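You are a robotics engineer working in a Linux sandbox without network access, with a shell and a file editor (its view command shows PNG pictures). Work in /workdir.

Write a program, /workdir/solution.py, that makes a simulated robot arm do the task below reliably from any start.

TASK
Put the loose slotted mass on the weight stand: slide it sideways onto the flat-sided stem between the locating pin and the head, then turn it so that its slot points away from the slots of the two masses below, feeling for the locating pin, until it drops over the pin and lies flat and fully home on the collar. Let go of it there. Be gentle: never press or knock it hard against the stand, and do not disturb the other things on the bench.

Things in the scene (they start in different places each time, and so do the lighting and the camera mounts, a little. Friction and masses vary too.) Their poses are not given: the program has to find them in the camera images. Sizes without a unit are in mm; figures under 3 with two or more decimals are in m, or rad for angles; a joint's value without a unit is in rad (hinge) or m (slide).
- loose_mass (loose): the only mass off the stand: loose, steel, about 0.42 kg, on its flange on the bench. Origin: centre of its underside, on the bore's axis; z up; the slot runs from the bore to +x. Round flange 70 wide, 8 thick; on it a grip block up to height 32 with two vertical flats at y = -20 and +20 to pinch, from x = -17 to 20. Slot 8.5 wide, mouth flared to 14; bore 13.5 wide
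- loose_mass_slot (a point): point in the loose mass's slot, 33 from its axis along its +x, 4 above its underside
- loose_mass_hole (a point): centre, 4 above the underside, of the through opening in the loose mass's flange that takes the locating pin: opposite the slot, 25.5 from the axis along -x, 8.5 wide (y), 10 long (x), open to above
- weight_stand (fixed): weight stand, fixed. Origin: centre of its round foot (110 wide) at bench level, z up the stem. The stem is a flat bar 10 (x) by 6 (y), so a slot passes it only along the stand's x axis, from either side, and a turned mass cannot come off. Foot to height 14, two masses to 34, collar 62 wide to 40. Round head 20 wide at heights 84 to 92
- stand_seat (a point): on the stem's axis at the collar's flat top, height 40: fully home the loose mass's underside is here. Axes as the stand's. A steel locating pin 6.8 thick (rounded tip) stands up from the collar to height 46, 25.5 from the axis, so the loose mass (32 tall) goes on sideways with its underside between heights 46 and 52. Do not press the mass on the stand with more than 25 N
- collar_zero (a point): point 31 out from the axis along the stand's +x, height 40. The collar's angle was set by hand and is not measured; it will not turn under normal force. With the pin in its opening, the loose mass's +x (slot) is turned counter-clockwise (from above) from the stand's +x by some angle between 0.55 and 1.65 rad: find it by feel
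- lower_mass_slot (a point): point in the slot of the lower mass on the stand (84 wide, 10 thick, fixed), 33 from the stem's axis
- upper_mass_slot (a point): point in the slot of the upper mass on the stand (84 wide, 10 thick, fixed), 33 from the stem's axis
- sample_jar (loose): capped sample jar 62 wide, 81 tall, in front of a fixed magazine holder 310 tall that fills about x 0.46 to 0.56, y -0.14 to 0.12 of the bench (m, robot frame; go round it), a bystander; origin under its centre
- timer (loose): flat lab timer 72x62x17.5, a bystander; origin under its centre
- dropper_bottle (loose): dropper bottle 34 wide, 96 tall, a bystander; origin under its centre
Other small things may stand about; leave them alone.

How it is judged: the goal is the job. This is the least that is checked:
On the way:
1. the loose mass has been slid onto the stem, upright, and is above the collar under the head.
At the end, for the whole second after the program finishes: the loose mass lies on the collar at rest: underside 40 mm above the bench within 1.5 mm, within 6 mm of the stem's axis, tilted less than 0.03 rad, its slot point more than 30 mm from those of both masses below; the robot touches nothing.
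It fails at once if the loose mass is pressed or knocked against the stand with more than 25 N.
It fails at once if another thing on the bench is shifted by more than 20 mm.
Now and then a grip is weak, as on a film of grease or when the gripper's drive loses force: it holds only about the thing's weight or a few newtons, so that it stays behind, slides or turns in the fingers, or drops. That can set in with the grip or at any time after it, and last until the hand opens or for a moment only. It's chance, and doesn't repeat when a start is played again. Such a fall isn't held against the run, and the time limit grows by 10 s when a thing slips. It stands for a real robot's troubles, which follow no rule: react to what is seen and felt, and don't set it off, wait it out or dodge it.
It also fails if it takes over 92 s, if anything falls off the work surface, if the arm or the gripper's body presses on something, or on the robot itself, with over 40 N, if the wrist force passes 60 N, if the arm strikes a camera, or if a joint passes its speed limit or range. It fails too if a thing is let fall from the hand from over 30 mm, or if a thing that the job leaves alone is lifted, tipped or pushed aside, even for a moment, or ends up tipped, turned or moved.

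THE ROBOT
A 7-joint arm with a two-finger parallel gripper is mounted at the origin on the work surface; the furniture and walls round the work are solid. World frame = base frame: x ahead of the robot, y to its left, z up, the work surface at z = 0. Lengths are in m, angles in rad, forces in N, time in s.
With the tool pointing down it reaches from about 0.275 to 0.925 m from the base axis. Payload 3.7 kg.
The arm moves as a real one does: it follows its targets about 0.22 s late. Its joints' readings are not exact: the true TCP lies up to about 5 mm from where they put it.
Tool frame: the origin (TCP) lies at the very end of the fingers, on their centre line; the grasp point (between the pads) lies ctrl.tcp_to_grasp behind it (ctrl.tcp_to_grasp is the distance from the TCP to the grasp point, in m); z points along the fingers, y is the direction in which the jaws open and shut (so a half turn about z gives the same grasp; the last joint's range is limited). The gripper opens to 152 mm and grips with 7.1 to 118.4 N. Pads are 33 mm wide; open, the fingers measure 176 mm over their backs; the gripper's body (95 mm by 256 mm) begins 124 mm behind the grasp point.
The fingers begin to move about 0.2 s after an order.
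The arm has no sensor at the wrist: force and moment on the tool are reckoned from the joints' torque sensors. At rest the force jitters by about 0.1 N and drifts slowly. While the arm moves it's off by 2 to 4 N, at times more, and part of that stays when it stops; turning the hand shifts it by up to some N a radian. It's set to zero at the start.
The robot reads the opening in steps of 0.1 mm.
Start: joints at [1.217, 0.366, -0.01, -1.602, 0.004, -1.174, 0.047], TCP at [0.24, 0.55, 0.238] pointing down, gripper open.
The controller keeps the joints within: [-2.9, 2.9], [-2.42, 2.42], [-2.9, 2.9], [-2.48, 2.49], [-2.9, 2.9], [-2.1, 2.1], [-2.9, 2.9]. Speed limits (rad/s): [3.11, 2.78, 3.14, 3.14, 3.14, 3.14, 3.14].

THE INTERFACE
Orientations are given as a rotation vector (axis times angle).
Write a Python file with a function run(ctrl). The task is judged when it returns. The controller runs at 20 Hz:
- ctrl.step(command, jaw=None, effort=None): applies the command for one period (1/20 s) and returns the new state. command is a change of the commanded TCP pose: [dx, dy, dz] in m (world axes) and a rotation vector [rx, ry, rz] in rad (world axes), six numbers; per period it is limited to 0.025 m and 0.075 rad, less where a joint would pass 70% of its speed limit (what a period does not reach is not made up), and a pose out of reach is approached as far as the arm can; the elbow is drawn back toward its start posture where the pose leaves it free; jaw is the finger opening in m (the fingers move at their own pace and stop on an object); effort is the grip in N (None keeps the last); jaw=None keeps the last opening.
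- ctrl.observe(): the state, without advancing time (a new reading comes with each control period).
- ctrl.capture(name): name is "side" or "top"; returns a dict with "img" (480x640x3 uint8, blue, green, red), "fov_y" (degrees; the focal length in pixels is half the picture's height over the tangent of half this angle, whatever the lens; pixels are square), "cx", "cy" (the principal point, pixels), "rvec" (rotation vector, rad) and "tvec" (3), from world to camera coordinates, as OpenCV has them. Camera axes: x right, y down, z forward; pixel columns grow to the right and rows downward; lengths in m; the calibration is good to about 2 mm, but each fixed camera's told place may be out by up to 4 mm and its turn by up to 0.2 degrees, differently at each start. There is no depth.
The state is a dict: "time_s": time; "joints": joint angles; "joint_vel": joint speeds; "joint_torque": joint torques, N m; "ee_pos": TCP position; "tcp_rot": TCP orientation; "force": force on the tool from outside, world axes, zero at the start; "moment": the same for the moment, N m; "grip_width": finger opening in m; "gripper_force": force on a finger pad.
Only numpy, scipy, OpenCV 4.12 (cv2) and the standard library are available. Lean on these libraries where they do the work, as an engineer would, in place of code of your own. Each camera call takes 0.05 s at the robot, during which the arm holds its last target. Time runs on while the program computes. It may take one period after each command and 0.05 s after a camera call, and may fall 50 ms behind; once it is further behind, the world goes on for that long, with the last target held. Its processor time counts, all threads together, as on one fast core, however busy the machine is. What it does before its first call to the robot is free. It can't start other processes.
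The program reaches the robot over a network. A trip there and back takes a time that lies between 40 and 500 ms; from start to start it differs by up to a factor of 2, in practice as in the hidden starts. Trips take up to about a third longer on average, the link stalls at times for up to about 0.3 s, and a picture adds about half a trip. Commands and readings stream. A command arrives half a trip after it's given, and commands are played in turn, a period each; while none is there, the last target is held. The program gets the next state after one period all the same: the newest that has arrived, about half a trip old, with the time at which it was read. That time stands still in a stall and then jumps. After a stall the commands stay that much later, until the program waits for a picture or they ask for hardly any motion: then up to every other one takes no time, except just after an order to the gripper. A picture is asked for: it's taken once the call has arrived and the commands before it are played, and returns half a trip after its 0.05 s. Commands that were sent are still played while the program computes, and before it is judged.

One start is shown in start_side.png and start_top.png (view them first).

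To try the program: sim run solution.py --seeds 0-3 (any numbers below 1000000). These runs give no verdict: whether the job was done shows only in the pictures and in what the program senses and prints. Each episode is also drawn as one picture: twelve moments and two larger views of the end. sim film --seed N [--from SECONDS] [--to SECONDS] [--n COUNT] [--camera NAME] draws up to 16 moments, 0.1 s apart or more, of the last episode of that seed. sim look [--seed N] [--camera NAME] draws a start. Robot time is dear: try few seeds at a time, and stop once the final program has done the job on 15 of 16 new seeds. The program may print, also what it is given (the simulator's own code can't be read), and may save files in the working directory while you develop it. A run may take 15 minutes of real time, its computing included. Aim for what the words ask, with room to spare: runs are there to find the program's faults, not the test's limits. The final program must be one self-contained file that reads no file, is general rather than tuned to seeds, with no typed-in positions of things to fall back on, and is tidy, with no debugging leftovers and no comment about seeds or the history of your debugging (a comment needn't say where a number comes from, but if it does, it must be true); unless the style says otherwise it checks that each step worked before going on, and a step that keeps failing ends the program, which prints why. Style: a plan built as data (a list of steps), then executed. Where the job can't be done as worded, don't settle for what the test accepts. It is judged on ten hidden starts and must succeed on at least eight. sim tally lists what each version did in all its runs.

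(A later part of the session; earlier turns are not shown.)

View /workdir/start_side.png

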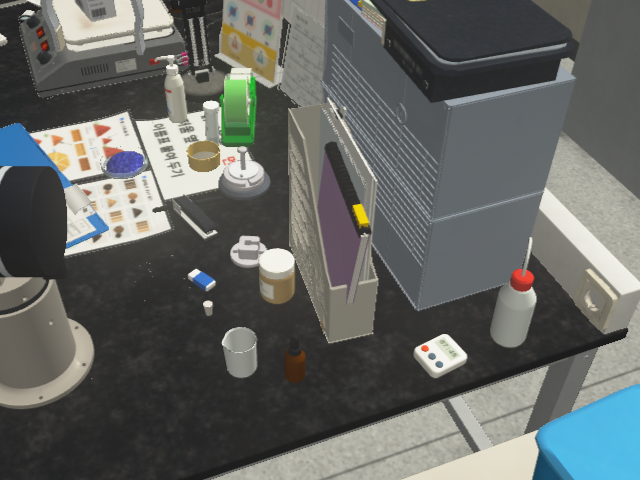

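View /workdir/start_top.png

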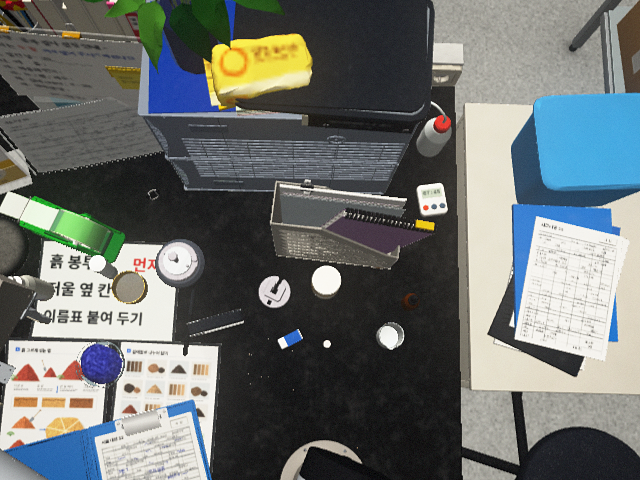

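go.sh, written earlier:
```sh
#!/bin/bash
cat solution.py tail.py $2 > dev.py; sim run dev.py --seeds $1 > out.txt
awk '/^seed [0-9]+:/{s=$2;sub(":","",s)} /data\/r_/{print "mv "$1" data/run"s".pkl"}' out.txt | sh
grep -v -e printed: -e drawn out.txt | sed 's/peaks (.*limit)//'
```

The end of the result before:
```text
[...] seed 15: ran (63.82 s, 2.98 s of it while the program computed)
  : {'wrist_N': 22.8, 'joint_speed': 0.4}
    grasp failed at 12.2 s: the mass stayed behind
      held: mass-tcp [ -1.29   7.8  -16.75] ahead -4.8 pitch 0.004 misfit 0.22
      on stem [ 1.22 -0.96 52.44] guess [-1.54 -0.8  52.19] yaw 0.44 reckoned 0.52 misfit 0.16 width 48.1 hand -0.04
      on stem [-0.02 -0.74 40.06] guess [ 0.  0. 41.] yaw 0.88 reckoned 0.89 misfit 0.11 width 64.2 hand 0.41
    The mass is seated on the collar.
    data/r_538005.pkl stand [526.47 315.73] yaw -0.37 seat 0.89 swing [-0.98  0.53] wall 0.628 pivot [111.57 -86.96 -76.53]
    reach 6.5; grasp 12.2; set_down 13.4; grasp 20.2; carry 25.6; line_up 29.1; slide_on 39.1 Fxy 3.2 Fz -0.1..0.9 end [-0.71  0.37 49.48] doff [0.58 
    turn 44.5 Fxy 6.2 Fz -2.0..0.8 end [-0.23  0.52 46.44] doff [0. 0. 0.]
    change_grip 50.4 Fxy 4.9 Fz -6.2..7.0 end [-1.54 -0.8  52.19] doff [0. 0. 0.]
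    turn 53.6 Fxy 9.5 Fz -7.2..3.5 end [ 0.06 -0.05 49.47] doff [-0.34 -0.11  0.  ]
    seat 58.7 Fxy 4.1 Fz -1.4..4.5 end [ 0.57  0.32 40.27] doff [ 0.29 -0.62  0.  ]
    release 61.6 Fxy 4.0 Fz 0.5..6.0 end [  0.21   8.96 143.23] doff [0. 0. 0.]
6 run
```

```bash
cd /workdir && wc solution.py && sed -n 1,480p solution.py
```

```bash
cd /workdir && sed -n 481,1000p solution.py; cat go.sh; cat tail.py
```

```text
  988  5884 47370 solution.py
"""Slide the loose slotted mass onto the weight stand and seat it over the locating pin.

Poses come from fitting drawn models of the parts to the pictures; the last millimetres
are found by feel.  The job is the list PLAN at the end of the file.
Units are m, rad, N and s, except in the drawn models, which are in mm.
"""
from collections import Counter, deque, namedtuple
from itertools import cycle, product

import cv2
import numpy as np
from scipy.interpolate import interp1d
from scipy.ndimage import gaussian_filter1d, label, minimum_filter1d
from scipy.optimize import least_squares
from scipy.spatial.transform import Rotation

MM = 1e-3
DT = 0.05
UP = np.array([0.0, 0.0, 1.0])

# Heights of the mass's underside.
SEAT_Z, PIN_Z, HEAD_Z = 40 * MM, 46 * MM, 52 * MM   # on the collar, on the pin, against the head
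SLIDE_Z = 49.5 * MM
LOOK_Z = 80 * MM
CARRY_Z = 115 * MM
# Distances from the mass's axis to the stem's.
RUN_UP = 68 * MM                  # far enough for all joints to be moving steadily before the mouth
AT_MOUTH = 42 * MM                # the flange is about to meet the stem
AT_HEAD = 27 * MM                 # the block comes under the head
PIN_RADIUS = 25.5 * MM
PIN_TURN = (0.55, 1.65)

HOLDER_X, HOLDER_Y = (0.46, 0.56), (-0.14, 0.12)
BODY_SIZE = (68 * MM, 256 * MM)   # the gripper's body without the bracket in the middle of its back
LANE_X = HOLDER_X[0] - 0.1        # the hand travels along y here, in front of the holder
PAST_HOLDER_Y = HOLDER_Y[1] + BODY_SIZE[1] / 2 + 25 * MM

WEIGHT = 0.42 * 9.81
BLOCK_WIDTH = 40 * MM
BLOCK_CENTRE = 1.5 * MM           # along the slot, from the mass's axis
SHUT = 33 * MM                    # just under the block's least width, so the jaws cannot close over its top
GRIP_Z = 15 * MM                  # fingertips above the mass's underside
LIGHT_GRIP = 8.0                  # the mass slides in the pads before it can be pressed hard
CARRY_GRIP = 14.0


class StepFailed(Exception):
    """A step's check did not pass."""


def require(condition, why):
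    if not condition:
        raise StepFailed(why)


def rot(yaw, pitch=0.0, roll=0.0):
    return Rotation.from_euler("ZYX", [yaw, pitch, roll]).as_matrix()


def heading(yaw):
    return np.array([np.cos(yaw), np.sin(yaw), 0.0])


def wrap(angle):
    return (angle + np.pi) % (2 * np.pi) - np.pi


def at_height(point, z):
    return np.array([point[0], point[1], z])


# ---------------------------------------------------------------- drawn models

# An upright prism; top and side number the shades of its faces (0 is the background).
Prism = namedtuple("Prism", "outline z0 z1 top side")


def arc(radius, angles):
    return radius * np.c_[np.cos(angles), np.sin(angles)]


def disc(radius):
    return arc(radius, np.linspace(0, 2 * np.pi, 36, endpoint=False))


def mirrored(*half):
    half = np.array(half, float)
    return np.vstack([half, half[::-1] * [1, -1]])


BORE = [(-6.75, 6.75), (6.75, 6.75), (6.75, 4.25)]
FLANGE = [Prism(mirrored(*BORE, (30.5, 4.25), *arc(34.8, np.linspace(0.2, 3.06, 18))), 0, 7.5, 1, 2),
          Prism(mirrored((-20.5, 4.25), (-30.5, 4.25)), 8, 8, 3, 3)]
BLOCK = [Prism(mirrored(*BORE, (16.3, 4.25), (20, 7), (20, 15.5), (15.5, 20), (-13, 20), (-17, 16)),
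               8, 31.8, 1, 2)]
FINGER = [Prism(mirrored((16.5, 4.5), (15, 6), (-15, 6), (-16.5, 4.5)), 0, 135, 4, 4)]
STEM = mirrored((4.9, 1.7), (3.7, 2.9), (-3.7, 2.9), (-4.9, 1.7))
STAND = [Prism(disc(54), 0, 8, 1, 1), Prism(disc(41.8), 14, 22.7, 2, 3), Prism(disc(41.8), 24.5, 33.2, 4, 3),
         Prism(disc(30.5), 34.5, 39.2, 5, 6), Prism(STEM, 40, 86, 7, 7), Prism(disc(9.6), 85.5, 90.3, 8, 9)]


# ---------------------------------------------------------------- vision

class View:
    """One camera's picture; `offset` corrects the camera's told place."""

    def __init__(self, shots, offset=(0.0, 0.0, 0.0)):
        shot = shots[0]
        colour = np.mean([s["img"] for s in shots], axis=0, dtype=np.float32)
        self.grey = cv2.cvtColor(colour, cv2.COLOR_BGR2GRAY)
        self.value = np.maximum.reduce(cv2.split(colour))
        focal = len(colour) / 2 / np.tan(np.radians(shot["fov_y"]) / 2)
        intrinsics = np.array([[focal, 0, shot["cx"]], [0, focal, shot["cy"]], [0, 0, 1]])
        turn = Rotation.from_rotvec(shot["rvec"]).as_matrix()
        self.matrix = intrinsics @ turn
        self.eye = -turn.T @ shot["tvec"] + offset
        self.visible = np.ones(self.grey.shape, bool)

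    def project(self, points):
        q = (np.asarray(points) - self.eye) @ self.matrix.T
        return q[..., :2] / q[..., 2:]

    def sample(self, points, image=None):
        uv = self.project(points).astype(np.float32)
        return cv2.remap(self.grey if image is None else image, uv[..., 0], uv[..., 1], cv2.INTER_LINEAR)


class Patch:
    """A square of a view round a world point, to be compared with drawn models."""

    def __init__(self, view, centre, radius, fine=8):
        self.view, self.fine, self.size = view, fine, 2 * radius + 1
        corner = np.rint(view.project(centre)).astype(int) - radius
        self.corner = np.clip(corner, 0, np.array(view.grey.shape[::-1]) - self.size)
        self.image = self.crop(view.grey)
        self.mask = self.crop(view.visible)
        self.backdrop = 1.0

    def crop(self, image):
        u, v = self.corner
        return image[v:v + self.size, u:u + self.size]

    def draw(self, parts):
        """Each shade's share of each pixel; parts are (prisms, position, rotation), back to front."""
        labels = np.zeros((self.size * self.fine,) * 2, np.uint8)
        shades = 0
        for prisms, position, turn in parts:
            eye = (self.view.eye - position) @ turn / MM
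            for outline, z0, z1, top, side in prisms:
                rims = np.array([np.c_[outline, np.full(len(outline), z)] for z in (z0, z1)])
                uv = self.view.project(rims * MM @ turn.T + position) - self.corner
                low, high = np.rint(((uv + 0.5) * self.fine - 0.5) * 16).astype(np.int32)
                edge, sight = np.roll(outline, -1, 0) - outline, eye[:2] - outline
                walls = np.stack([low, np.roll(low, -1, 0), np.roll(high, -1, 0), high], 1)
                for wall in walls[edge[:, 1] * sight[:, 0] > edge[:, 0] * sight[:, 1]]:
                    cv2.fillConvexPoly(labels, wall, side, cv2.LINE_8, 4)
                cv2.fillPoly(labels, [high], top, cv2.LINE_8, 4)
                shades = max(shades, top, side)
        cover = np.dstack([cv2.resize(cv2.compare(labels, k, cv2.CMP_EQ), (self.size,) * 2,
                                      interpolation=cv2.INTER_AREA) for k in range(shades + 1)])
        return cv2.GaussianBlur(cover.astype(np.float32) / 255, (3, 3), 0.38)

    def focus(self, parts, first_shade=1):
        """Compare only the pixels on and next to the parts."""
        inside = (self.draw(parts)[..., first_shade:].sum(-1) > 0.5).astype(np.uint8)
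        self.mask = (cv2.dilate(inside, np.ones((5, 5))) > 0) & self.crop(self.view.visible)

    def residual(self, parts):
        """Drawing minus picture, with the shades that suit the picture best."""
        cover = self.draw(parts)
        cover[..., 0] *= self.backdrop
        a, b = cover[self.mask].astype(float), self.image[self.mask]
        error = np.zeros(len(b))
        for _ in range(4):
            weighted = a.T / (1 + (error / 20) ** 2)
            error = a @ np.linalg.solve(weighted @ a + 1e-4 * np.eye(a.shape[1]), weighted @ b) - b
        return error

    def misfit(self, parts):
        """Mean residual as a share of the picture's contrast."""
        require(self.mask.sum() > 20, "the camera's view is blocked")
        return np.abs(self.residual(parts)).mean() / self.image[self.mask].std()


def fit(patches, scene, guess, steps, first_shade=1, rounds=2):
    """The parameters for which scene(parameters) looks most like the patches."""
    x, steps = np.array(guess, float), np.array(steps)

    def residual(d):
        return np.concatenate([patch.residual(scene(x + d * steps)) for patch in patches])

    def jacobian(d):
        return np.column_stack([(residual(d + e) - residual(d - e)) / 2 for e in np.eye(len(d))])

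    for _ in range(rounds):
        for patch in patches:
            patch.focus(scene(x), first_shade)
        x = x + steps * least_squares(residual, np.zeros(len(x)), jacobian, loss="soft_l1", f_scale=15,
                                      x_scale=5, xtol=1e-2, ftol=1e-3, max_nfev=10).x
    return x


CELL = 2 * MM
BENCH = np.dstack(np.meshgrid(np.arange(0.2, 0.72, CELL), np.arange(-0.36, 0.52, CELL), 0.0, indexing="ij"))


def best_match(plan_view, template, mask=None):
    """Score and bench position of a template's best match in a view sampled on BENCH."""
    scores = cv2.matchTemplate(plan_view, template, cv2.TM_CCOEFF_NORMED, mask=mask)
    _, score, _, (j, i) = cv2.minMaxLoc(np.nan_to_num(scores, posinf=0))
    return score, BENCH[i + len(template) // 2, j + len(template) // 2]


def spot_mass(top):
    """Rough x, y and yaw of the mass: a bright disc with a dark slot and pin opening."""
    plan_view = top.sample(BENCH + 8 * MM * UP)
    u, v = np.mgrid[-20:21, -20:21] * CELL / MM
    found = []
    for yaw in np.linspace(-np.pi, np.pi, 36, endpoint=False):
        x, y = u * np.cos(yaw) + v * np.sin(yaw), v * np.cos(yaw) - u * np.sin(yaw)
        steel = (np.hypot(x, y) < 35) & ~((abs(y) < 4.5) & ((x > -7) | (abs(x + 25.5) < 5)))
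        score, place = best_match(plan_view, cv2.GaussianBlur(steel.astype(np.float32), (0, 0), 0.8))
        found.append((score, place[0], place[1], yaw))
    return np.array(max(found)[1:])


def spot_stand(top):
    """Rough position of the stand: the bright masses on their dark foot."""
    radius = np.hypot(*np.mgrid[-25:26, -25:26]) * CELL / MM
    score, place = best_match(top.sample(BENCH + 34 * MM * UP), np.float32(radius < 42), np.float32(radius < 49))
    require(score > 0.7, "the stand is not in the top picture")
    return place


def fit_mass(view, guess):
    """x, y and yaw of the mass lying flat on the bench, and the fit's misfit."""
    def scene(x):
        return [(FLANGE + BLOCK, at_height(x, 0), rot(x[2]))]

    patch = Patch(view, at_height(guess, 12 * MM), 30)
    pose = fit([patch], scene, guess, [0.5 * MM, 0.5 * MM, 0.02])
    return pose, patch.misfit(scene(pose))


def fit_stand(view, guess):
    """Position of the stand as this camera has it."""
    def scene(x):
        return [(STAND, at_height(x, 0), np.eye(3))]

    patch = Patch(view, at_height(guess, 48 * MM), 30)
    patch.focus(scene(guess), 2)
    starts = [guess[:2] + np.array(d) * MM for d in product(range(-12, 13, 3), repeat=2)]
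    start = min(starts, key=lambda x: patch.misfit(scene(x)))
    return at_height(fit([patch], scene, start, [0.4 * MM] * 2, 2), 0)


def find_holder_corner(side):
    """x of the holder's upright corner nearest the stand, which bounds what the side camera sees."""
    x, z = np.meshgrid(HOLDER_X[0] + np.arange(-20, 50) * MM, np.linspace(0.02, 0.28, 40))
    profile = np.median(side.sample(np.dstack([x, np.full_like(x, HOLDER_Y[1]), z])), axis=0)
    return x[0, 2 + np.argmax(profile[4:] - profile[:-4])]


def beside_holder(side, corner_x):
    """The side camera's pixels that the holder does not hide."""
    (u0, v0), (u1, v1) = side.project([[corner_x - 5 * MM, HOLDER_Y[1], z] for z in (0.0, 0.3)])
    v, u = np.indices(side.grey.shape)
    return u < u0 + (v - v0) * (u1 - u0) / (v1 - v0)


def find_pin(views, stand):
    """Direction of the pin from the stem: its shaded flank is a dark spot on the collar."""
    angles = np.arange(-np.pi, np.pi, 0.01)
    ring = stand + np.c_[arc(PIN_RADIUS, angles), np.full(len(angles), SEAT_Z + 2 * MM)]
    darkness = np.zeros(len(angles))
    for view in views:
        sight = view.eye - stand
        facing = np.arctan2(sight[1], sight[0])
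        flank = (ring + 2.5 * MM * heading(facing))[None]
        grey = view.sample(flank, cv2.GaussianBlur(view.grey, (0, 0), 0.6))[0]
        seen = (view.sample(flank, np.float32(view.visible))[0] > 0.99) & (abs(wrap(angles - facing)) < 2.0)
        if seen.any():
            darkness += seen * (np.median(grey[seen]) - grey)
    darkness = gaussian_filter1d(darkness, 6, mode="wrap")
    require(darkness.max() > 5, "the locating pin is not to be seen")
    return angles[np.argmax(darkness)]


def find_stem_yaw(top, stand, seated_yaw):
    """Direction of the stand's x axis, from the outline of the stem's foot."""
    patch = Patch(top, stand + 48 * MM * UP, 5, fine=16)
    yaws = seated_yaw - np.linspace(*PIN_TURN, 23)
    places = [stand + np.array([*d, 0]) * MM for d in product((-0.3, 0, 0.3), repeat=2)]
    cost = np.array([min(np.mean(patch.residual([(STAND[-2:], place, rot(yaw))]) ** 2) for place in places)
                     for yaw in yaws])
    return np.average(yaws, weights=(cost.min() / cost) ** 10)


def things_on_bench(top, leaving_out, radius):
    """The cells of BENCH that do not show the dark bench, other than those round one place."""
    value = cv2.GaussianBlur(top.sample(BENCH, top.value), (0, 0), 1.0)
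    elsewhere = np.linalg.norm(BENCH[..., :2] - leaving_out[:2], axis=-1) > radius
    return np.uint8((value > 1.3 * np.percentile(value, 25) + 8) & elsewhere)


def free_bench(top, mass):
    """For each cell of BENCH, the distance to the nearest thing other than the mass."""
    things = cv2.morphologyEx(things_on_bench(top, mass, 42 * MM), cv2.MORPH_OPEN, np.ones((3, 3)))
    return cv2.distanceTransform(1 - things, cv2.DIST_L2, 5) * CELL


def find_furniture(top, stand):
    """Points of the large things at the back of the bench, all taken to be as tall as the hand."""
    things = things_on_bench(top, stand, 60 * MM) * np.uint8(BENCH[..., 0] > HOLDER_X[1] + 20 * MM)
    things = cv2.morphologyEx(things, cv2.MORPH_CLOSE, np.ones((3, 3)))
    large = cv2.morphologyEx(things, cv2.MORPH_OPEN, np.ones((15, 15))) > 0
    return BENCH[large & (BENCH[..., 1] > HOLDER_Y[1] + 25 * MM)]


def past_hand(top, tcp, yaw):
    """The top camera's pixels that neither the hand's body, its bracket nor the forearm beyond them may hide."""
    hidden = np.zeros(top.grey.shape, np.uint8)
    away = np.sign((tcp - top.eye) @ rot(yaw)[:, 1])
    for box in (((-34, 80), (-135, 135), (137, 240)), ((-120, 0), (-18 * away, 135 * away), (135, 170))):
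        corners = top.project(tcp + np.array(list(product(*box))) * MM @ rot(yaw).T)
        cv2.fillConvexPoly(hidden, cv2.convexHull(np.int32(np.rint(corners))), 1)
    return hidden == 0


def patches_at(views, backdrops, centre):
    """Patches in which whatever is not drawn is expected to look as it does in the backdrops."""
    patches = [Patch(view, centre, 23) for view in views]
    for patch, backdrop in zip(patches, backdrops):
        patch.backdrop = patch.crop(backdrop.grey)
    return patches


def fit_held_mass(views, backdrops, tcp, yaw):
    """Position of the held mass, how far it is ahead of the fingers, its pitch, and the worse view's misfit."""
    top, side = views
    turn = rot(yaw)
    near = turn[:, 1] * 26 * MM * np.sign((side.eye - tcp) @ turn[:, 1])

    def fingertips(x):
        return at_height(x[:3] - x[3] * turn[:, 0], tcp[2])

    def scene(x):
        mass, tips = (x[:3], rot(yaw, x[4])), fingertips(x)
        return [(FLANGE, *mass), (FINGER, tips - near, turn), (BLOCK, *mass), (FINGER, tips + near, turn)]

    wide, patch = Patch(side, tcp - 5 * MM * UP, 34), Patch(side, tcp, 24)
    shades = np.float32([0, 1.8, 1, 1, 1]) * np.median(Patch(side, tcp + 15 * MM * UP, 5).image)
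    metres_per_pixel = np.linalg.inv((side.project(tcp + np.eye(3)[:2] * MM) - side.project(tcp)).T) * MM
    starts = []
    for ahead, pitch in product(np.arange(-12, 13, 3) * MM, (-0.3, -0.15, 0, 0.15, 0.3)):
        x = np.r_[tcp + turn @ [ahead, 0, -GRIP_Z], ahead, pitch]
        cover = patch.draw(scene(x))
        solid = np.float32(cover[..., 0] < 0.1)
        errors = cv2.matchTemplate(wide.image, cover @ shades, cv2.TM_SQDIFF, mask=solid)
        error, _, place, _ = cv2.minMaxLoc(errors / solid.sum())
        x[:2] += metres_per_pixel @ (wide.corner + place - patch.corner)
        starts.append((error, *x))
    x = np.array(min(starts)[1:])

    top.visible = past_hand(top, fingertips(x), yaw)
    patches = patches_at(views, backdrops, x[:3] + 10 * MM * UP)
    sight = np.r_[x[:3] - side.eye, 0, 0] / (x[2] - side.eye[2])
    x = min((x + sight * rise * MM for rise in range(-14, 7, 2)), key=lambda x: patches[0].misfit(scene(x)))
    x = fit(patches, scene, x, [0.4 * MM] * 4 + [0.015])
    return x[:3], x[3], x[4], max(patch.misfit(scene(x)) for patch in patches)


def fit_mass_on_stem(views, backdrops, stand, guess, yaws, tips, hand_yaw, opening):
    """Position and yaw (near one of `yaws`) of the level mass on the stem, and the side view's misfit."""
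    top, side = views
    turn = rot(hand_yaw)
    near = turn[:, 1] * (opening / 2 + 6 * MM) * np.sign((side.eye - tips) @ turn[:, 1])
    head = [Prism(STEM, guess[2] / MM + 32, 86, 2, 2), STAND[-1]._replace(top=5, side=2)], stand, np.eye(3)

    def scene(x):
        mass = x[:3], rot(x[3])
        return [(FLANGE, *mass), (FINGER, tips - near, turn), (BLOCK, *mass), head, (FINGER, tips + near, turn)]

    def cost(x):
        return sum(np.abs(patch.residual(scene(x))).sum() for patch in patches)

    top.visible = past_hand(top, tips, hand_yaw)
    patches = patches_at(views, backdrops, guess + 10 * MM * UP)
    for patch in patches:
        patch.focus([(FLANGE + BLOCK, guess, turn)])
    x = np.r_[guess, yaws[0]]
    x = min((x + np.r_[shift, 0, 0] * MM for shift in product((-2.5, 0, 2.5), repeat=2)), key=cost)
    x = min((np.r_[x[:3], yaw] for yaw in yaws), key=cost)
    x = fit(patches, scene, x, [0.4 * MM] * 3 + [0.02], rounds=1)
    return x[:3], x[3], patches[1].misfit(scene(x))


# ---------------------------------------------------------------- motion

def ease(u):
    return u * u * (3 - 2 * u)


def route(clearance, start, end_y):
    """A way along y in front of the holder that keeps over bare bench as far as it can."""
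    xs, ys = BENCH[:, 0, 0], BENCH[0, :, 1]
    first, last = np.searchsorted(ys, [start[1], end_y])
    if last - first < 10:
        return np.array([start[:2]])
    allowed = (xs > 0.3) & (xs < HOLDER_X[0] - BODY_SIZE[0] / 2 - 25 * MM)
    cost = np.exp(-clearance[:, first:last].T / 0.02) + 10.0 * ~allowed
    for j in range(len(cost) - 2, -1, -1):
        cost[j] += minimum_filter1d(cost[j + 1], 3)
    cells = [np.clip(np.searchsorted(xs, start[0]), 1, len(xs) - 2)]
    for row in cost[1:]:
        cells.append(max(1, cells[-1] - 1 + np.argmin(row[cells[-1] - 1:cells[-1] + 2])))
    return np.c_[gaussian_filter1d(xs[cells], 8, mode="nearest"), ys[first:last]][::5]


def free_yaws(place, obstacles, margin, limit):
    """The range of the hand's yaw at a place in which its body stays clear of the obstacle points."""
    yaws = np.linspace(-limit, limit, 121)
    near = obstacles[:, :2] - place[:2]
    near = near[np.linalg.norm(near, axis=1) < BODY_SIZE[1]]
    reach = np.array(BODY_SIZE) / 2 + margin
    clear = np.array([not (abs(near @ rot(yaw)[:2, :2]) < reach).all(1).any() for yaw in yaws])
    require(clear.any(), "there is no room for the hand")
    runs = label(clear)[0]
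    best = yaws[runs == runs[clear][np.argmin(abs(yaws[clear]))]]
    return best[0], best[-1]


class Arm:
    """The hand, always pointing down: a pose is x, y, z and yaw."""

    def __init__(self, ctrl):
        self.ctrl = ctrl
        self.state = ctrl.observe()
        self.fresh = True
        self.pose = np.r_[self.state["ee_pos"], self.yaw]
        self.home = self.pose.copy()
        self.readings = deque([self.state], maxlen=120)
        self.pivot = self.bias = None

    @property
    def yaw(self):
        x_axis = Rotation.from_rotvec(self.state["tcp_rot"]).as_matrix()[:, 0]
        return np.arctan2(x_axis[1], x_axis[0])

    def send(self, pose, **grip):
        change = pose - self.pose
        state = self.ctrl.step(np.r_[change[:3], 0, 0, change[3]], **grip)
        self.fresh = state["time_s"] > self.state["time_s"]
        self.pose, self.state = np.array(pose), state
        if self.fresh:
            self.readings.append(state)

    def wait(self, seconds, **grip):
        end = self.state["time_s"] + seconds
        self.send(self.pose, **grip)
        while self.state["time_s"] < end:
            self.send(self.pose)

    def move(self, *poses, speed=0.3, until=None):
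        """Go smoothly through the poses; true if `until` stopped the move."""
        path = np.vstack([self.pose, *poses])
        along = np.r_[0, np.cumsum(np.linalg.norm(np.diff(path, axis=0) * [1, 1, 1, 0.32], axis=1) + 1e-9)]
        count = int(max(along[-1] / speed, np.sqrt(6 * along[-1] / 0.8)) / DT) + 1
        points = interp1d(along / along[-1], path, axis=0)(ease(np.clip(np.arange(-2, count + 5) / count, 0, 1)))
        for point in gaussian_filter1d(points, 1.5, axis=0, mode="nearest", truncate=2.5):
            self.send(point)
            if until and until():
                return True
        return False

    def capture(self, camera, count=1):
        shots = [self.ctrl.capture(camera) for _ in range(count)]
        self.state = self.ctrl.observe()
        return shots
```

```text
    def recent(self, count):
        """Hand rotations, forces and moments of the last readings."""
        readings = list(self.readings)[-count:]
        turn, force, moment = (np.array([r[key] for r in readings]) for key in ("tcp_rot", "force", "moment"))
        return Rotation.from_rotvec(turn), force, moment

    def calibrate(self):
        """After a free move: find the force error that turns with the hand, and the point of the hand
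        about which the moment reading is quietest."""
        turn, force, moment = self.recent(len(self.readings))
        swing = (turn.as_matrix() - turn.as_matrix().mean(0))[..., :2].reshape(-1, 2)
        self.bias = np.r_[np.linalg.lstsq(swing, (force - force.mean(0)).ravel(), rcond=None)[0], 0]
        force, moment = turn.inv().apply(force), turn.inv().apply(moment)
        levers = np.dstack([np.cross(axis, force) for axis in np.eye(3)]).reshape(-1, 3)
        self.pivot = np.linalg.lstsq(levers, moment.ravel(), rcond=None)[0]

    def wrench(self, count):
        """Mean of the last readings: the force, and the moment about the pivot."""
        turn, force, moment = self.recent(count)
        return np.c_[force - turn.apply(self.bias), moment - np.cross(turn.apply(self.pivot), force)].mean(0)


RIGID, LEVEL, FREE = np.zeros((3, 3)), np.diag([1.0, 1.0, 0.0]), np.eye(3)


class Held:
    """Fine moves of the mass in the hand, in scene coordinates, giving way to what it touches."""

    LAG = 7                       # periods by which the readings trail the commands
    TOUCH = 1.3                   # sideways force that counts as contact
    NOISE = 2.8                   # a force reading below this may be error
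    MOMENT_ARM = 0.255            # from the point the moment is read about, down to the mass

    def __init__(self, arm, tips, grip):
        """`tips` is where the fingertips are now, `grip` the mass's origin from them at zero yaw."""
        self.arm, self.grip = arm, grip
        self.offset = arm.state["ee_pos"] - tips      # arm coordinates minus scene coordinates
        self.trim = np.zeros(3)                       # makes up for the arm's steady lag behind its target
        self.relief = np.zeros(3)                     # passing retreat from a contact
        self.goal, self.yaw = self.position, arm.pose[3]
        self.twist = 0.0                              # the mass's yaw minus the hand's
        self.width, self.unloaded = arm.state["grip_width"], 0.0
        self.trail = deque([self.goal] * self.LAG, maxlen=self.LAG)
        self.zero, self.zero_yaw = arm.wrench(40), arm.yaw

    @property
    def position(self):
        return self.arm.state["ee_pos"] - self.offset + rot(self.arm.yaw) @ self.grip

    def tare(self, count):
        self.zero, self.zero_yaw = self.arm.wrench(count), self.arm.yaw

    def lift(self, count):
        """Upward force of the stand on the mass."""
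        return self.arm.wrench(count)[2] - self.zero[2]

    def load(self):
        """Force and moment since the tare, and the pivot's place in the hand in world axes."""
        arm = self.arm
        pivot, pivot_at_tare = (rot(yaw, 0, np.pi) @ arm.pivot for yaw in (arm.yaw, self.zero_yaw))
        force, moment = np.split(arm.wrench(2) - self.zero, 2)
        return force, moment - np.cross(pivot - pivot_at_tare, WEIGHT * UP), pivot

    def force(self):
        """Force of the stand on the mass, taken as far as possible from the far less noisy moment."""
        force, moment, pivot = self.load()
        to_moment = np.cross(np.eye(3), -self.MOMENT_ARM * UP - pivot)
        to_force = np.linalg.solve(to_moment.T @ to_moment + 0.03 ** 2 * np.eye(3), to_moment.T)
        rest = force - to_force @ to_moment @ force
        return to_force @ moment + rest * (np.linalg.norm(rest) > self.NOISE)

    def hangs_free(self):
        """Whether the moment is too small for a vertical force of any size to be acting."""
        force, moment, pivot = self.load()
        return np.hypot(*moment[:2]) < 1.5 * np.hypot(*pivot[:2]) and abs(force[2]) < 5.0

    def pressed(self, sense, least=NOISE):
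        """Whether the stand pushes the mass up (1) or down (-1) by more than friction on the stem explains."""
        return sense * self.lift(2) > least + 0.6 * np.hypot(*self.force()[:2]) and not self.hangs_free()

    def step(self, goal, yaw, yielding):
        """One period toward the goal, giving way in the directions onto which `yielding` projects."""
        self.goal, self.yaw = goal, yaw
        self.trail.append(goal)
        error = self.trail[0] - self.position
        sideways = at_height(self.force(), 0)
        contacts = [(UP * sense, abs(self.lift(2)) - self.NOISE) for sense in (1, -1) if self.pressed(sense)]
        if np.linalg.norm(sideways) > self.TOUCH:
            contacts.append((sideways, np.linalg.norm(sideways) - self.TOUCH))
        idle = self.relief.copy()
        for push, excess in contacts:
            push = yielding @ push
            if np.linalg.norm(push) > 0.3:
                normal = push / np.linalg.norm(push)
                shift = normal * np.clip(0.7 * MM - error @ normal, 0, 2 * MM) * 3 * DT
                self.offset[:2] += shift[:2]
                self.grip[2] -= shift[2]
                idle -= normal * max(idle @ normal, 0)
                self.relief += normal * 0.9 * MM * min(excess, 7) * DT
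        self.relief = np.clip(self.relief - 2.5 * idle * DT, -7 * MM, 7 * MM)
        if not contacts:
            self.trim += 0.5 * np.clip(error, -0.8 * MM, 0.8 * MM) * DT
            self.zero[2] += self.hangs_free() * 0.4 * self.lift(1) * DT
        weightless = self.pressed(1, 0.5 * WEIGHT) and self.lift(4) < 1.7 * WEIGHT
        self.unloaded = np.clip(self.unloaded + (DT if weightless else -DT), 0, 1.0)
        self.arm.send(np.r_[goal + self.offset + self.trim + self.relief - rot(yaw) @ self.grip, yaw])
        while not self.arm.fresh:
            self.arm.send(self.arm.pose)

    def glide(self, goal, seconds, yielding, yaw=None, until=None, profile=ease):
        """Move the mass to the goal, pausing while the stem resists; true if `until` stopped it."""
        start, start_yaw = self.goal, self.yaw
        turn = 0.0 if yaw is None else yaw - start_yaw
        elapsed, pace, stalled = 0.0, 1.0, 0.0
        while elapsed < seconds:
            elapsed = min(elapsed + pace * DT, seconds)
            u = profile(elapsed / seconds)
            self.step(start + u * (goal - start), start_yaw + u * turn, yielding)
            if until and until():
                return True
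            sideways = self.force()[:2]
            resisted = sideways @ (goal - start)[:2] < -1.0 * MM
            pace = np.clip(((8 if resisted else 18) - np.hypot(*sideways)) / 5, 0, 1) if yielding.any() else 1.0
            stalled = stalled + DT if pace < 0.4 else 0.0
            require(stalled < 3.0, "the mass is jammed")
        return False

    def probe(self, goal, speed, yielding, until=None):
        """Move toward the goal at a steady speed; true if `until` stopped it."""
        return self.glide(goal, np.linalg.norm(goal - self.goal) / speed, yielding, until=until, profile=np.asarray)

    def slipped(self):
        """Whether the mass has turned between the pads, or its weight has left the hand."""
        return abs(self.arm.state["grip_width"] - self.width) > 2.5 * MM or self.unloaded > 0.7


# ---------------------------------------------------------------- the job

class Job:
    def __init__(self, ctrl):
        self.arm = Arm(ctrl)
        self.offsets = {}                 # corrections to the cameras' told places
        self.backdrops = None             # the top and side views without the hand
        self.holder = self.furniture = self.clearance = None
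        self.swing = None                 # the range of the hand's yaw over the stand
        self.stand = self.stem_yaw = self.seated_yaw = None
        self.mass = None                  # x, y and yaw on the bench
        self.empty = None                 # the vertical force reading with nothing in the hand
        self.held = None                  # set while the mass is being worked onto the stand
        self.stem_corrections = cycle((-0.2, 0.4, -0.2))
        self.pin_corrections = cycle((0.1, -0.2, 0.3, -0.4, 0.2))

    # -- helpers

    def look(self, camera):
        return View(self.arm.capture(camera), self.offsets[camera])

    def look_at_stand(self):
        """Top and side views, the first corrected for what a holding hand crept between the two."""
        arm = self.arm
        for _ in range(2):
            top, before = self.look("top"), arm.state["ee_pos"]
            side = self.look("side")
            crept = (arm.state["ee_pos"] - before) * (arm.state["gripper_force"] > 1)
            if np.linalg.norm(crept) < 1.2 * MM:
                break
        top.eye += crept
        side.visible = self.backdrops[1].visible
        return top, side

    def look_at_stem(self, guess):
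        """Position and yaw of the mass on the stem; if it is gripped, the width narrows down the yaw."""
        arm, held, views = self.arm, self.held, self.look_at_stand()
        opening, twists = arm.state["grip_width"], np.arange(-7, 20) * np.pi / 26
        if arm.state["gripper_force"] > 1:
            mismatch = abs(np.ptp(BLOCK[0].outline @ [np.sin(twists), np.cos(twists)], axis=0) * MM - opening)
            twists = twists[mismatch < mismatch.min() + 2 * MM]
        yaws = arm.yaw + twists[np.argsort(abs(twists - held.twist))]
        place, yaw, misfit = fit_mass_on_stem(views, self.backdrops, self.stand, guess, yaws,
                                              arm.state["ee_pos"] - held.offset, arm.yaw, opening)
        astray = abs((place - self.stand) @ heading(self.stem_yaw + np.pi / 2))
        require(misfit < 0.4 and astray < 5 * MM, "the mass is not to be seen on the stem")
        return place, yaw

    def carrying(self, count):
        """Whether the block is between the pads and at least some of its weight on the hand."""
        return self.arm.state["gripper_force"] > 1 and self.empty - self.arm.wrench(count)[2] > 0.25 * WEIGHT

    def on_axis(self, distance, z):
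        """The point this far short of the stem, on the line along which the mass goes on."""
        return self.stand - distance * heading(self.stem_yaw) + z * UP

    def look_pose(self):
        """The hand's pose in which both cameras see the held mass next to the stand."""
        x, y, _ = self.stand
        return np.array([x - RUN_UP - 8 * MM, max(y, PAST_HOLDER_Y), LOOK_Z + GRIP_Z, self.stem_yaw])

    def short_of_stem(self):
        return (self.stand - self.held.position) @ heading(self.stem_yaw)

    def yaws_over_mass(self):
        return free_yaws(self.mass, np.vstack([self.holder, self.furniture]), 12 * MM, 0.8)

    def pinch(self, yaw):
        """Come down over the block and close on it; returns the width between the pads."""
        arm, (x, y, mass_yaw) = self.arm, self.mass
        across = BLOCK_WIDTH * abs(np.cos(mass_yaw - yaw)) + 30 * MM * abs(np.sin(mass_yaw - yaw))
        arm.send(arm.pose, jaw=max(across, BLOCK_WIDTH) + 26 * MM)
        arm.move([x, y, CARRY_Z + GRIP_Z, yaw])
        arm.move([x, y, GRIP_Z, yaw], speed=0.09)
        arm.wait(0.25)
        self.empty = arm.wrench(30)[2]
        arm.wait(0.7, jaw=SHUT, effort=CARRY_GRIP)
        return arm.state["grip_width"]

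    def let_go(self):
        """Open the hand and raise it clear."""
        arm = self.arm
        opening = max(arm.state["grip_width"], BLOCK_WIDTH) + 16 * MM
        arm.wait(0.5, jaw=min(opening, 2 * BLOCK_WIDTH))
        arm.move([*arm.pose[:2], max(arm.pose[2], CARRY_Z + GRIP_Z), arm.pose[3]], speed=0.12)
        arm.wait(0.2)

    def look_again(self, yaws):
        """Update the pose of the mass that lies under the raised hand."""
        side = self.look("side")
        self.mass, misfit = min((fit_mass(side, [*self.mass[:2], wrap(yaw)]) for yaw in yaws), key=lambda f: f[1])
        require(misfit < 0.35, "the mass is not where it was left")

    def level_under_head(self):
        """Raise the mass against the head, which levels it in the light grip, and see how it now sits."""
        arm, held = self.arm, self.held

        def there():
            if held.position[2] < PIN_Z:
                held.unloaded = 0.0
            require(not held.slipped(), "the mass has slipped")
            return held.position[2] > (SLIDE_Z if held.pressed(-1) else HEAD_Z + 2 * MM)

        ceiling, offset = at_height(held.goal, HEAD_Z + 7 * MM), held.offset.copy()
        arrived = held.probe(ceiling, 6 * MM, LEVEL, there) or held.glide(ceiling, 1.5, LEVEL, until=there)
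        held.glide(at_height(held.goal, held.position[2] + 2 * MM), 0.1, LEVEL)
        held.glide(held.goal, 0.5, LEVEL)
        held.offset = offset              # friction on the head says nothing about where the stem is
        require(arrived and held.lift(8) < 0, "the mass does not come up to the head")
        rise = held.position[2] - HEAD_Z
        held.grip, held.goal = held.grip - rise * UP, held.goal - rise * UP
        held.glide(at_height(held.goal, SLIDE_Z), 0.4, RIGID)
        place, yaw = self.look_at_stem(held.position)
        shift = at_height(place - held.position, 0)
        held.grip, held.goal = held.grip + shift @ rot(arm.yaw), held.goal + shift
        held.twist, held.width = yaw - arm.yaw, arm.state["grip_width"]

    def change_grip(self, yaw):
        """Leave the mass resting on the stand, turn the hand to `yaw`, and take the mass up again."""
        arm, held = self.arm, self.held
        arm.wait(0.45, jaw=BLOCK_WIDTH + 26 * MM)
        held.twist, held.yaw = held.twist + held.yaw - yaw, yaw
        held.grip = at_height(-BLOCK_CENTRE * heading(held.twist), -GRIP_Z - 2 * MM)
        held.goal = at_height(held.goal, (SEAT_Z + PIN_Z) / 2)
        held.trail.extend([held.goal] * held.LAG)
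        held.relief[:] = 0
        arm.move(np.r_[held.goal + held.offset + held.trim - rot(yaw) @ held.grip, yaw], speed=0.17)
        arm.wait(0.5)
        arm.wait(0.6, jaw=SHUT, effort=LIGHT_GRIP)
        held.width = arm.state["grip_width"]
        require(held.width > SHUT + 2 * MM, "the block is not between the pads")
        self.level_under_head()

    # -- steps

    def survey(self):
        top, side = View(self.arm.capture("top", 3)), View(self.arm.capture("side"))
        corner = find_holder_corner(side)
        side.visible = beside_holder(side, corner)
        from_top = fit_stand(top, spot_stand(top))
        from_side = fit_stand(side, from_top)
        require(np.linalg.norm(from_top - from_side) < 20 * MM, "the cameras disagree about the stand")
        self.stand = (from_top + from_side) / 2
        self.offsets = {"top": self.stand - from_top, "side": self.stand - from_side}
        top.eye += self.offsets["top"]
        side.eye += self.offsets["side"]
        self.backdrops = top, side
        self.seated_yaw = wrap(find_pin([top, side], self.stand) + np.pi)
        self.stem_yaw = find_stem_yaw(top, self.stand, self.seated_yaw)
        x, y = BENCH[..., 0], BENCH[..., 1]
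        front = np.interp(y, HOLDER_Y, [HOLDER_X[0], corner + self.offsets["side"][0] - 4 * MM])
        self.holder = BENCH[(x > front - MM) & (x < HOLDER_X[1]) & (y > HOLDER_Y[0]) & (y < HOLDER_Y[1])]
        self.furniture = find_furniture(top, self.stand)
        self.swing = free_yaws(self.stand, self.furniture, 7 * MM, 2.1)
        self.stem_yaw = np.clip(self.stem_yaw, *self.swing)

    def find_mass(self):
        top, side = self.look("top"), self.look("side")
        from_top, top_misfit = fit_mass(top, spot_mass(top))
        from_side, side_misfit = fit_mass(side, from_top)
        agreed = (abs(from_side - from_top) < [8 * MM, 8 * MM, 0.15]).all()
        require(agreed and top_misfit < 0.3 and side_misfit < 0.45, "no mass lies on its flange on the bench")
        self.mass = (from_top + from_side) / 2
        self.clearance = free_bench(top, self.mass)

    def reach(self):
        arm, (x, y, yaw) = self.arm, self.mass
        hover = [x, y, CARRY_Z + GRIP_Z, np.clip(yaw, *self.yaws_over_mass())]
        arm.send(arm.pose, jaw=BLOCK_WIDTH + 26 * MM)
        arm.move([LANE_X, max(y, PAST_HOLDER_Y), 0.2, 0], [LANE_X, y, 0.16, 0], hover, speed=0.32)
        arm.calibrate()

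    def square_up(self):
        """Turn the mass on the bench until the hand can face its flats without meeting the holder."""
        for _ in range(5):
            x, y, yaw = self.mass
            low, high = self.yaws_over_mass()
            if low <= yaw <= high:
                return
            start = np.clip(yaw, low, high)
            end = np.clip(2 * start - yaw + np.sign(start - yaw) * min(0.15, (high - low) / 2), low, high)
            self.pinch(start)
            self.arm.move([x, y, GRIP_Z + 1.5 * MM, end], speed=0.17)
            self.arm.wait(0.2)
            self.let_go()
            self.look_again([yaw + end - start, end])
        raise StepFailed("the mass will not turn on the bench")

    def grasp(self):
        arm, (x, y, yaw) = self.arm, self.mass
        require(abs(self.pinch(yaw) - BLOCK_WIDTH) < 1.5 * MM, "the pads are not on the flats")
        arm.move([x, y, GRIP_Z + 10 * MM, yaw])
        arm.wait(0.7)
        require(self.carrying(8) and arm.state["gripper_force"] > 0.8 * CARRY_GRIP, "the grip is weak")
        arm.move([x, y, 0.08, yaw], [x, y, CARRY_Z + GRIP_Z, np.clip(0, *self.yaws_over_mass())], speed=0.15)
        require(self.carrying(12), "the mass stayed behind")

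    def carry(self):
        arm, end = self.arm, self.look_pose()
        way = [[*point, CARRY_Z + GRIP_Z, 0] for point in route(self.clearance, arm.pose, end[1])]
        dropped = arm.move(*way, end + [0, 0, CARRY_Z - LOOK_Z, 0], end, speed=0.17,
                           until=lambda: arm.state["grip_width"] < BLOCK_WIDTH - 2 * MM)
        for effort in np.linspace(CARRY_GRIP, LIGHT_GRIP, 13):    # a sudden change would let the mass slide
            arm.send(arm.pose, effort=effort)
        arm.wait(0.25)
        require(not dropped and self.carrying(12), "the mass fell from the hand")

    def line_up(self):
        """See where the held mass is relative to the stand, and run up to the start of the slide."""
        arm, self.held = self.arm, None
        require(self.carrying(12), "the mass fell from the hand")
        views = self.look_at_stand()
        tcp, yaw = arm.state["ee_pos"], arm.yaw
        place, ahead, pitch, misfit = fit_held_mass(views, self.backdrops, tcp, yaw)
        grip = np.array([ahead, 0, place[2] - tcp[2]])
        require(misfit < 0.4, "the mass is not to be seen in the hand")
        require(abs(pitch) < 0.06 and abs(ahead) < 13 * MM and abs(grip[2] + GRIP_Z) < 8 * MM,
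                "the mass has slipped in the fingers")
        held = self.held = Held(arm, place - rot(yaw) @ grip, grip)
        start, mouth = self.on_axis(RUN_UP, SLIDE_Z), self.on_axis(AT_MOUTH, SLIDE_Z)
        start[1] = max(start[1], min(mouth[1], PAST_HOLDER_Y - 15 * MM))
        held.glide(start, 1.5, RIGID, yaw=self.stem_yaw)
        held.probe(0.6 * start + 0.4 * mouth, 10 * MM, RIGID)
        require(self.carrying(12), "the mass fell from the hand")
        held.tare(30)

    def slide_on(self):
        """Go on in one movement: joint friction throws the hand off its line whenever it stops."""
        held, along = self.held, heading(self.stem_yaw)
        across = FREE - np.outer(along, along)
        start = (self.stand - held.goal) @ along
        for distance, speed in ((AT_MOUTH, 9 * MM), (AT_HEAD, 4 * MM), (4 * MM, 7 * MM), (0, 4 * MM)):
            if distance < start:
                slipped = held.probe(self.on_axis(distance, SLIDE_Z), speed, across if distance else FREE, held.slipped)
                require(not slipped, "the mass has slipped")
        require(self.short_of_stem() < 3.5 * MM, "the stem has not reached the bore")

    def turn(self):
        """Turn the pin's opening to the pin, in several strokes if the hand has no room for one."""
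        held = self.held
        for _ in range(5):
            end = self.seated_yaw - held.twist
            beyond = end - np.clip(end, *self.swing)
            sense = np.sign(beyond)
            yaw = end - sense * max(abs(beyond), 0.3)     # never pause with the opening half over the pin
            if not beyond or sense * (yaw - held.yaw) > 0.05:
                seconds = 1.0 + abs(yaw - held.yaw) / 0.3
                require(not held.glide(self.on_axis(0, SLIDE_Z), seconds, FREE, yaw, held.slipped),
                        "the mass has slipped")
            if not beyond:
                return
            held.probe(self.on_axis(0, PIN_Z - 0.5 * MM), 3 * MM, LEVEL, lambda: held.pressed(1))
            self.change_grip(np.clip(held.yaw - sense * max(abs(beyond) + 0.2, 0.55), *self.swing))
        raise StepFailed("the mass does not turn with the hand")

    def seat(self):
        """Feel downward: the height at which the mass lands tells the collar from the pin."""
        held = self.held

        def past_pin():
            return held.position[2] < (SEAT_Z + PIN_Z) / 2

        def landed():
            return held.pressed(1, held.NOISE if past_pin() else 5.5) or held.slipped()

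        touched = (held.probe(self.on_axis(0, SEAT_Z + 2 * MM), 2.5 * MM, LEVEL, landed)
                   or held.probe(self.on_axis(0, SEAT_Z - 5 * MM), 1.2 * MM, LEVEL, landed))
        require(touched, "the collar was not felt")
        require(past_pin(), "the mass does not drop over the pin")

    def release(self):
        arm = self.arm
        arm.send(np.r_[arm.pose[:2], arm.state["ee_pos"][2], arm.pose[3]], jaw=BLOCK_WIDTH + 16 * MM)
        self.let_go()
        require(arm.state["grip_width"] > BLOCK_WIDTH + 10 * MM, "the hand did not open")
        arm.move(arm.pose + [0, 0.01, 0.03, 0])
        arm.wait(0.2)

    def verify(self):
        place, yaw = self.look_at_stem(self.on_axis(0, SEAT_Z + 1 * MM))
        require(place[2] < SEAT_Z + 2 * MM and abs(yaw - self.seated_yaw) < 0.3, "the mass is not home on the collar")

    # -- remedies: each puts things in order after a failed step and returns the step to go on with

    def stand_back(self):
        """Take the empty hand out of the cameras' way."""
        arm, self.held = self.arm, None
        if not np.allclose(arm.pose, arm.home):
            self.let_go()
            arm.move([LANE_X, arm.pose[1], 0.16, 0], [LANE_X, max(arm.pose[1], PAST_HOLDER_Y), 0.2, 0], arm.home)
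        return Job.find_mass

    def set_down(self):
        """Put the mass, if it is still in the hand, back where it was picked up, for a fresh grip."""
        arm, self.held, (x, y, yaw) = self.arm, None, self.mass
        if arm.pose[2] > 2 * GRIP_Z and self.carrying(12):
            way = [arm.pose[:2], *route(self.clearance, self.mass, arm.pose[1])[::-1], (x, y)]
            arm.move(*[[*point, CARRY_Z + 2 * GRIP_Z, 0] for point in way], [x, y, 3 * GRIP_Z, yaw], speed=0.2)
            arm.move([x, y, GRIP_Z + 3 * MM, yaw], speed=0.025, until=lambda: arm.wrench(1)[2] - self.empty > 22)
        elif np.hypot(*arm.pose[:2] - (x, y)) > 20 * MM:
            return self.stand_back()
        self.let_go()
        self.look_again([yaw])
        return Job.square_up

    def regrip(self):
        self.change_grip(self.held.yaw)
        return Job.turn

    def feel_further(self):
        """The opening has missed the pin: take the mass up and, unless it slipped, try beside the last place."""
        released = self.arm.state["gripper_force"] < 1
        if not released and self.held.slipped():
            return self.regrip()
        self.seated_yaw += next(self.pin_corrections)
        if released:
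            return self.regrip()
        self.held.glide(self.on_axis(0, SLIDE_Z), 0.8, LEVEL)
        return Job.turn

    def back_off(self):
        """After a slide that did not get there: grip afresh if the stand can bear the mass, else start anew."""
        held, distance = self.held, self.short_of_stem()
        if distance < AT_HEAD - 3 * MM and (held.slipped() or distance < 8 * MM or not self.carrying(8)):
            self.change_grip(held.yaw)
            return Job.slide_on
        held.probe(self.on_axis(AT_MOUTH + 10 * MM, SLIDE_Z + 1 * MM), 12 * MM, FREE)
        if AT_HEAD + 2 * MM < distance < AT_MOUTH - 4 * MM:       # the stem is askew in the mouth
            self.stem_yaw = np.clip(self.stem_yaw + next(self.stem_corrections), *self.swing)
        self.arm.move(self.look_pose())
        self.arm.wait(0.8)
        return Job.line_up


# Each step checks its own result; the remedy beside it is applied when the check fails.
PLAN = [
    (Job.survey, lambda job: Job.survey),
    (Job.find_mass, Job.stand_back),
    (Job.reach, Job.stand_back),
    (Job.square_up, Job.stand_back),
    (Job.grasp, Job.set_down),
    (Job.carry, Job.set_down),
    (Job.line_up, Job.set_down),
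    (Job.slide_on, Job.back_off),
    (Job.turn, Job.regrip),
    (Job.seat, Job.feel_further),
    (Job.release, lambda job: Job.release),
    (Job.verify, Job.feel_further),
]
TRIES = 5


def run(ctrl):
    cv2.setNumThreads(1)
    job, failures = Job(ctrl), Counter()
    steps = [step for step, _ in PLAN]
    index, remedy = 0, None
    while index < len(PLAN):
        try:
            if remedy:
                index, remedy = steps.index(remedy(job)), None
            steps[index](job)
            index += 1
        except StepFailed as why:
            name = steps[index].__name__
            failures[name] += 1
            print(f"{name} failed at {job.arm.state['time_s']:.1f} s: {why}")
            if failures[name] == TRIES:
                print(f"Giving up: {name} keeps failing.")
                return
            remedy = Job.stand_back if remedy and job.held is None else PLAN[index][1]
    print("The mass is seated on the collar.")
#!/bin/bash
cat solution.py tail.py $2 > dev.py; sim run dev.py --seeds $1 > out.txt
awk '/^seed [0-9]+:/{s=$2;sub(":","",s)} /data\/r_/{print "mv "$1" data/run"s".pkl"}' out.txt | sh
grep -v -e printed: -e drawn out.txt | sed 's/peaks (.*limit)//'

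import pickle as _pk, sys as _sys
np.set_printoptions(suppress=True,precision=2,linewidth=200)
_run=run; _L=[];_S=[];_J=[]
_ji=Job.__init__
def _init(s,c): _ji(s,c); _J.append(s)
Job.__init__=_init
def _tag():
    f=_sys._getframe(); n='?'
    while f:
        if f.f_code.co_qualname.startswith('Job.'): n=n if n=='change_grip' else f.f_code.co_name
        f=f.f_back
    return n
_send=Arm.send
def _s(s,pose,**k):
    _send(s,pose,**k); j=_J[-1]; h=j.held; t=_tag()
    on=h is not None and h.goal is not None
    _L.append(dict(tag=t,pose=s.pose,s=s.state,k=k,goal=h.goal if on else None,pos=h.position if on else None,off=h.offset.copy() if on else None,trim=h.trim.copy() if on else None,f=h.force() if on else None))
Arm.send=_s
_cap=Arm.capture
def _c(s,c,n=1):
    r=_cap(s,c,n); _S.append((_tag(),c,r,s.state)); return r
Arm.capture=_c
_fh=fit_held_mass
def fit_held_mass(v,b,tcp,yaw):
    r=_fh(v,b,tcp,yaw); print('  held: mass-tcp',(r[0]-tcp)*1e3,'ahead %.1f'%(r[1]*1e3),'pitch %.3f misfit %.2f'%r[2:]); return r
_fs=fit_mass_on_stem
def fit_mass_on_stem(*a):
    r=_fs(*a); j=_J[-1]; print('  on stem',(r[0]-a[2])*1e3,'guess',(a[3]-a[2])*1e3,'yaw %.2f reckoned %.2f misfit %.2f width %.1f hand %.2f'%(r[1],a[6]+j.held.twist,r[2],a[7]*1e3,a[6])); return r
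def run(ctrl):
    _L.clear();_S.clear()
    try: _run(ctrl)
    finally:
        j=_J[-1]; name='data/r_%06d.pkl'%(int(abs(_S[0][2][0]['tvec'][0])*1e8)%1000000)
        print(name,'stand',j.stand[:2]*1e3,'yaw %.2f seat %.2f'%(j.stem_yaw,j.seated_yaw),'swing',np.array(j.swing),'wall %.3f'%j.furniture[:,0].min(),'pivot',None if j.arm.pivot is None else j.arm.pivot*1e3)
        import itertools
        o=''
        for t,g in itertools.groupby(_L,lambda l:l['tag']):
            g=list(g); o+='%s %.1f'%(t,g[-1]['s']['time_s']); F=[l['f'] for l in g if l['f'] is not None]
            if F and g[-1]['pos'] is not None and t not in('line_up','grasp','carry','reach'):
                F=np.array(F); o+=' Fxy %.1f Fz %.1f..%.1f end %s doff %s\n'%(np.hypot(F[:,0],F[:,1]).max(),F[:,2].min(),F[:,2].max(),(g[-1]['pos']-j.stand)*1e3,(g[-1]['off']-[l['off'] for l in g if l['f'] is not None][0])*1e3)
            else:o+='; '
        print(o.strip())
        _pk.dump((_L,_S,dict(stand=j.stand,yaw=j.stem_yaw,seat=j.seated_yaw,offsets=j.offsets,pivot=j.arm.pivot)),open(name,'wb'))
```

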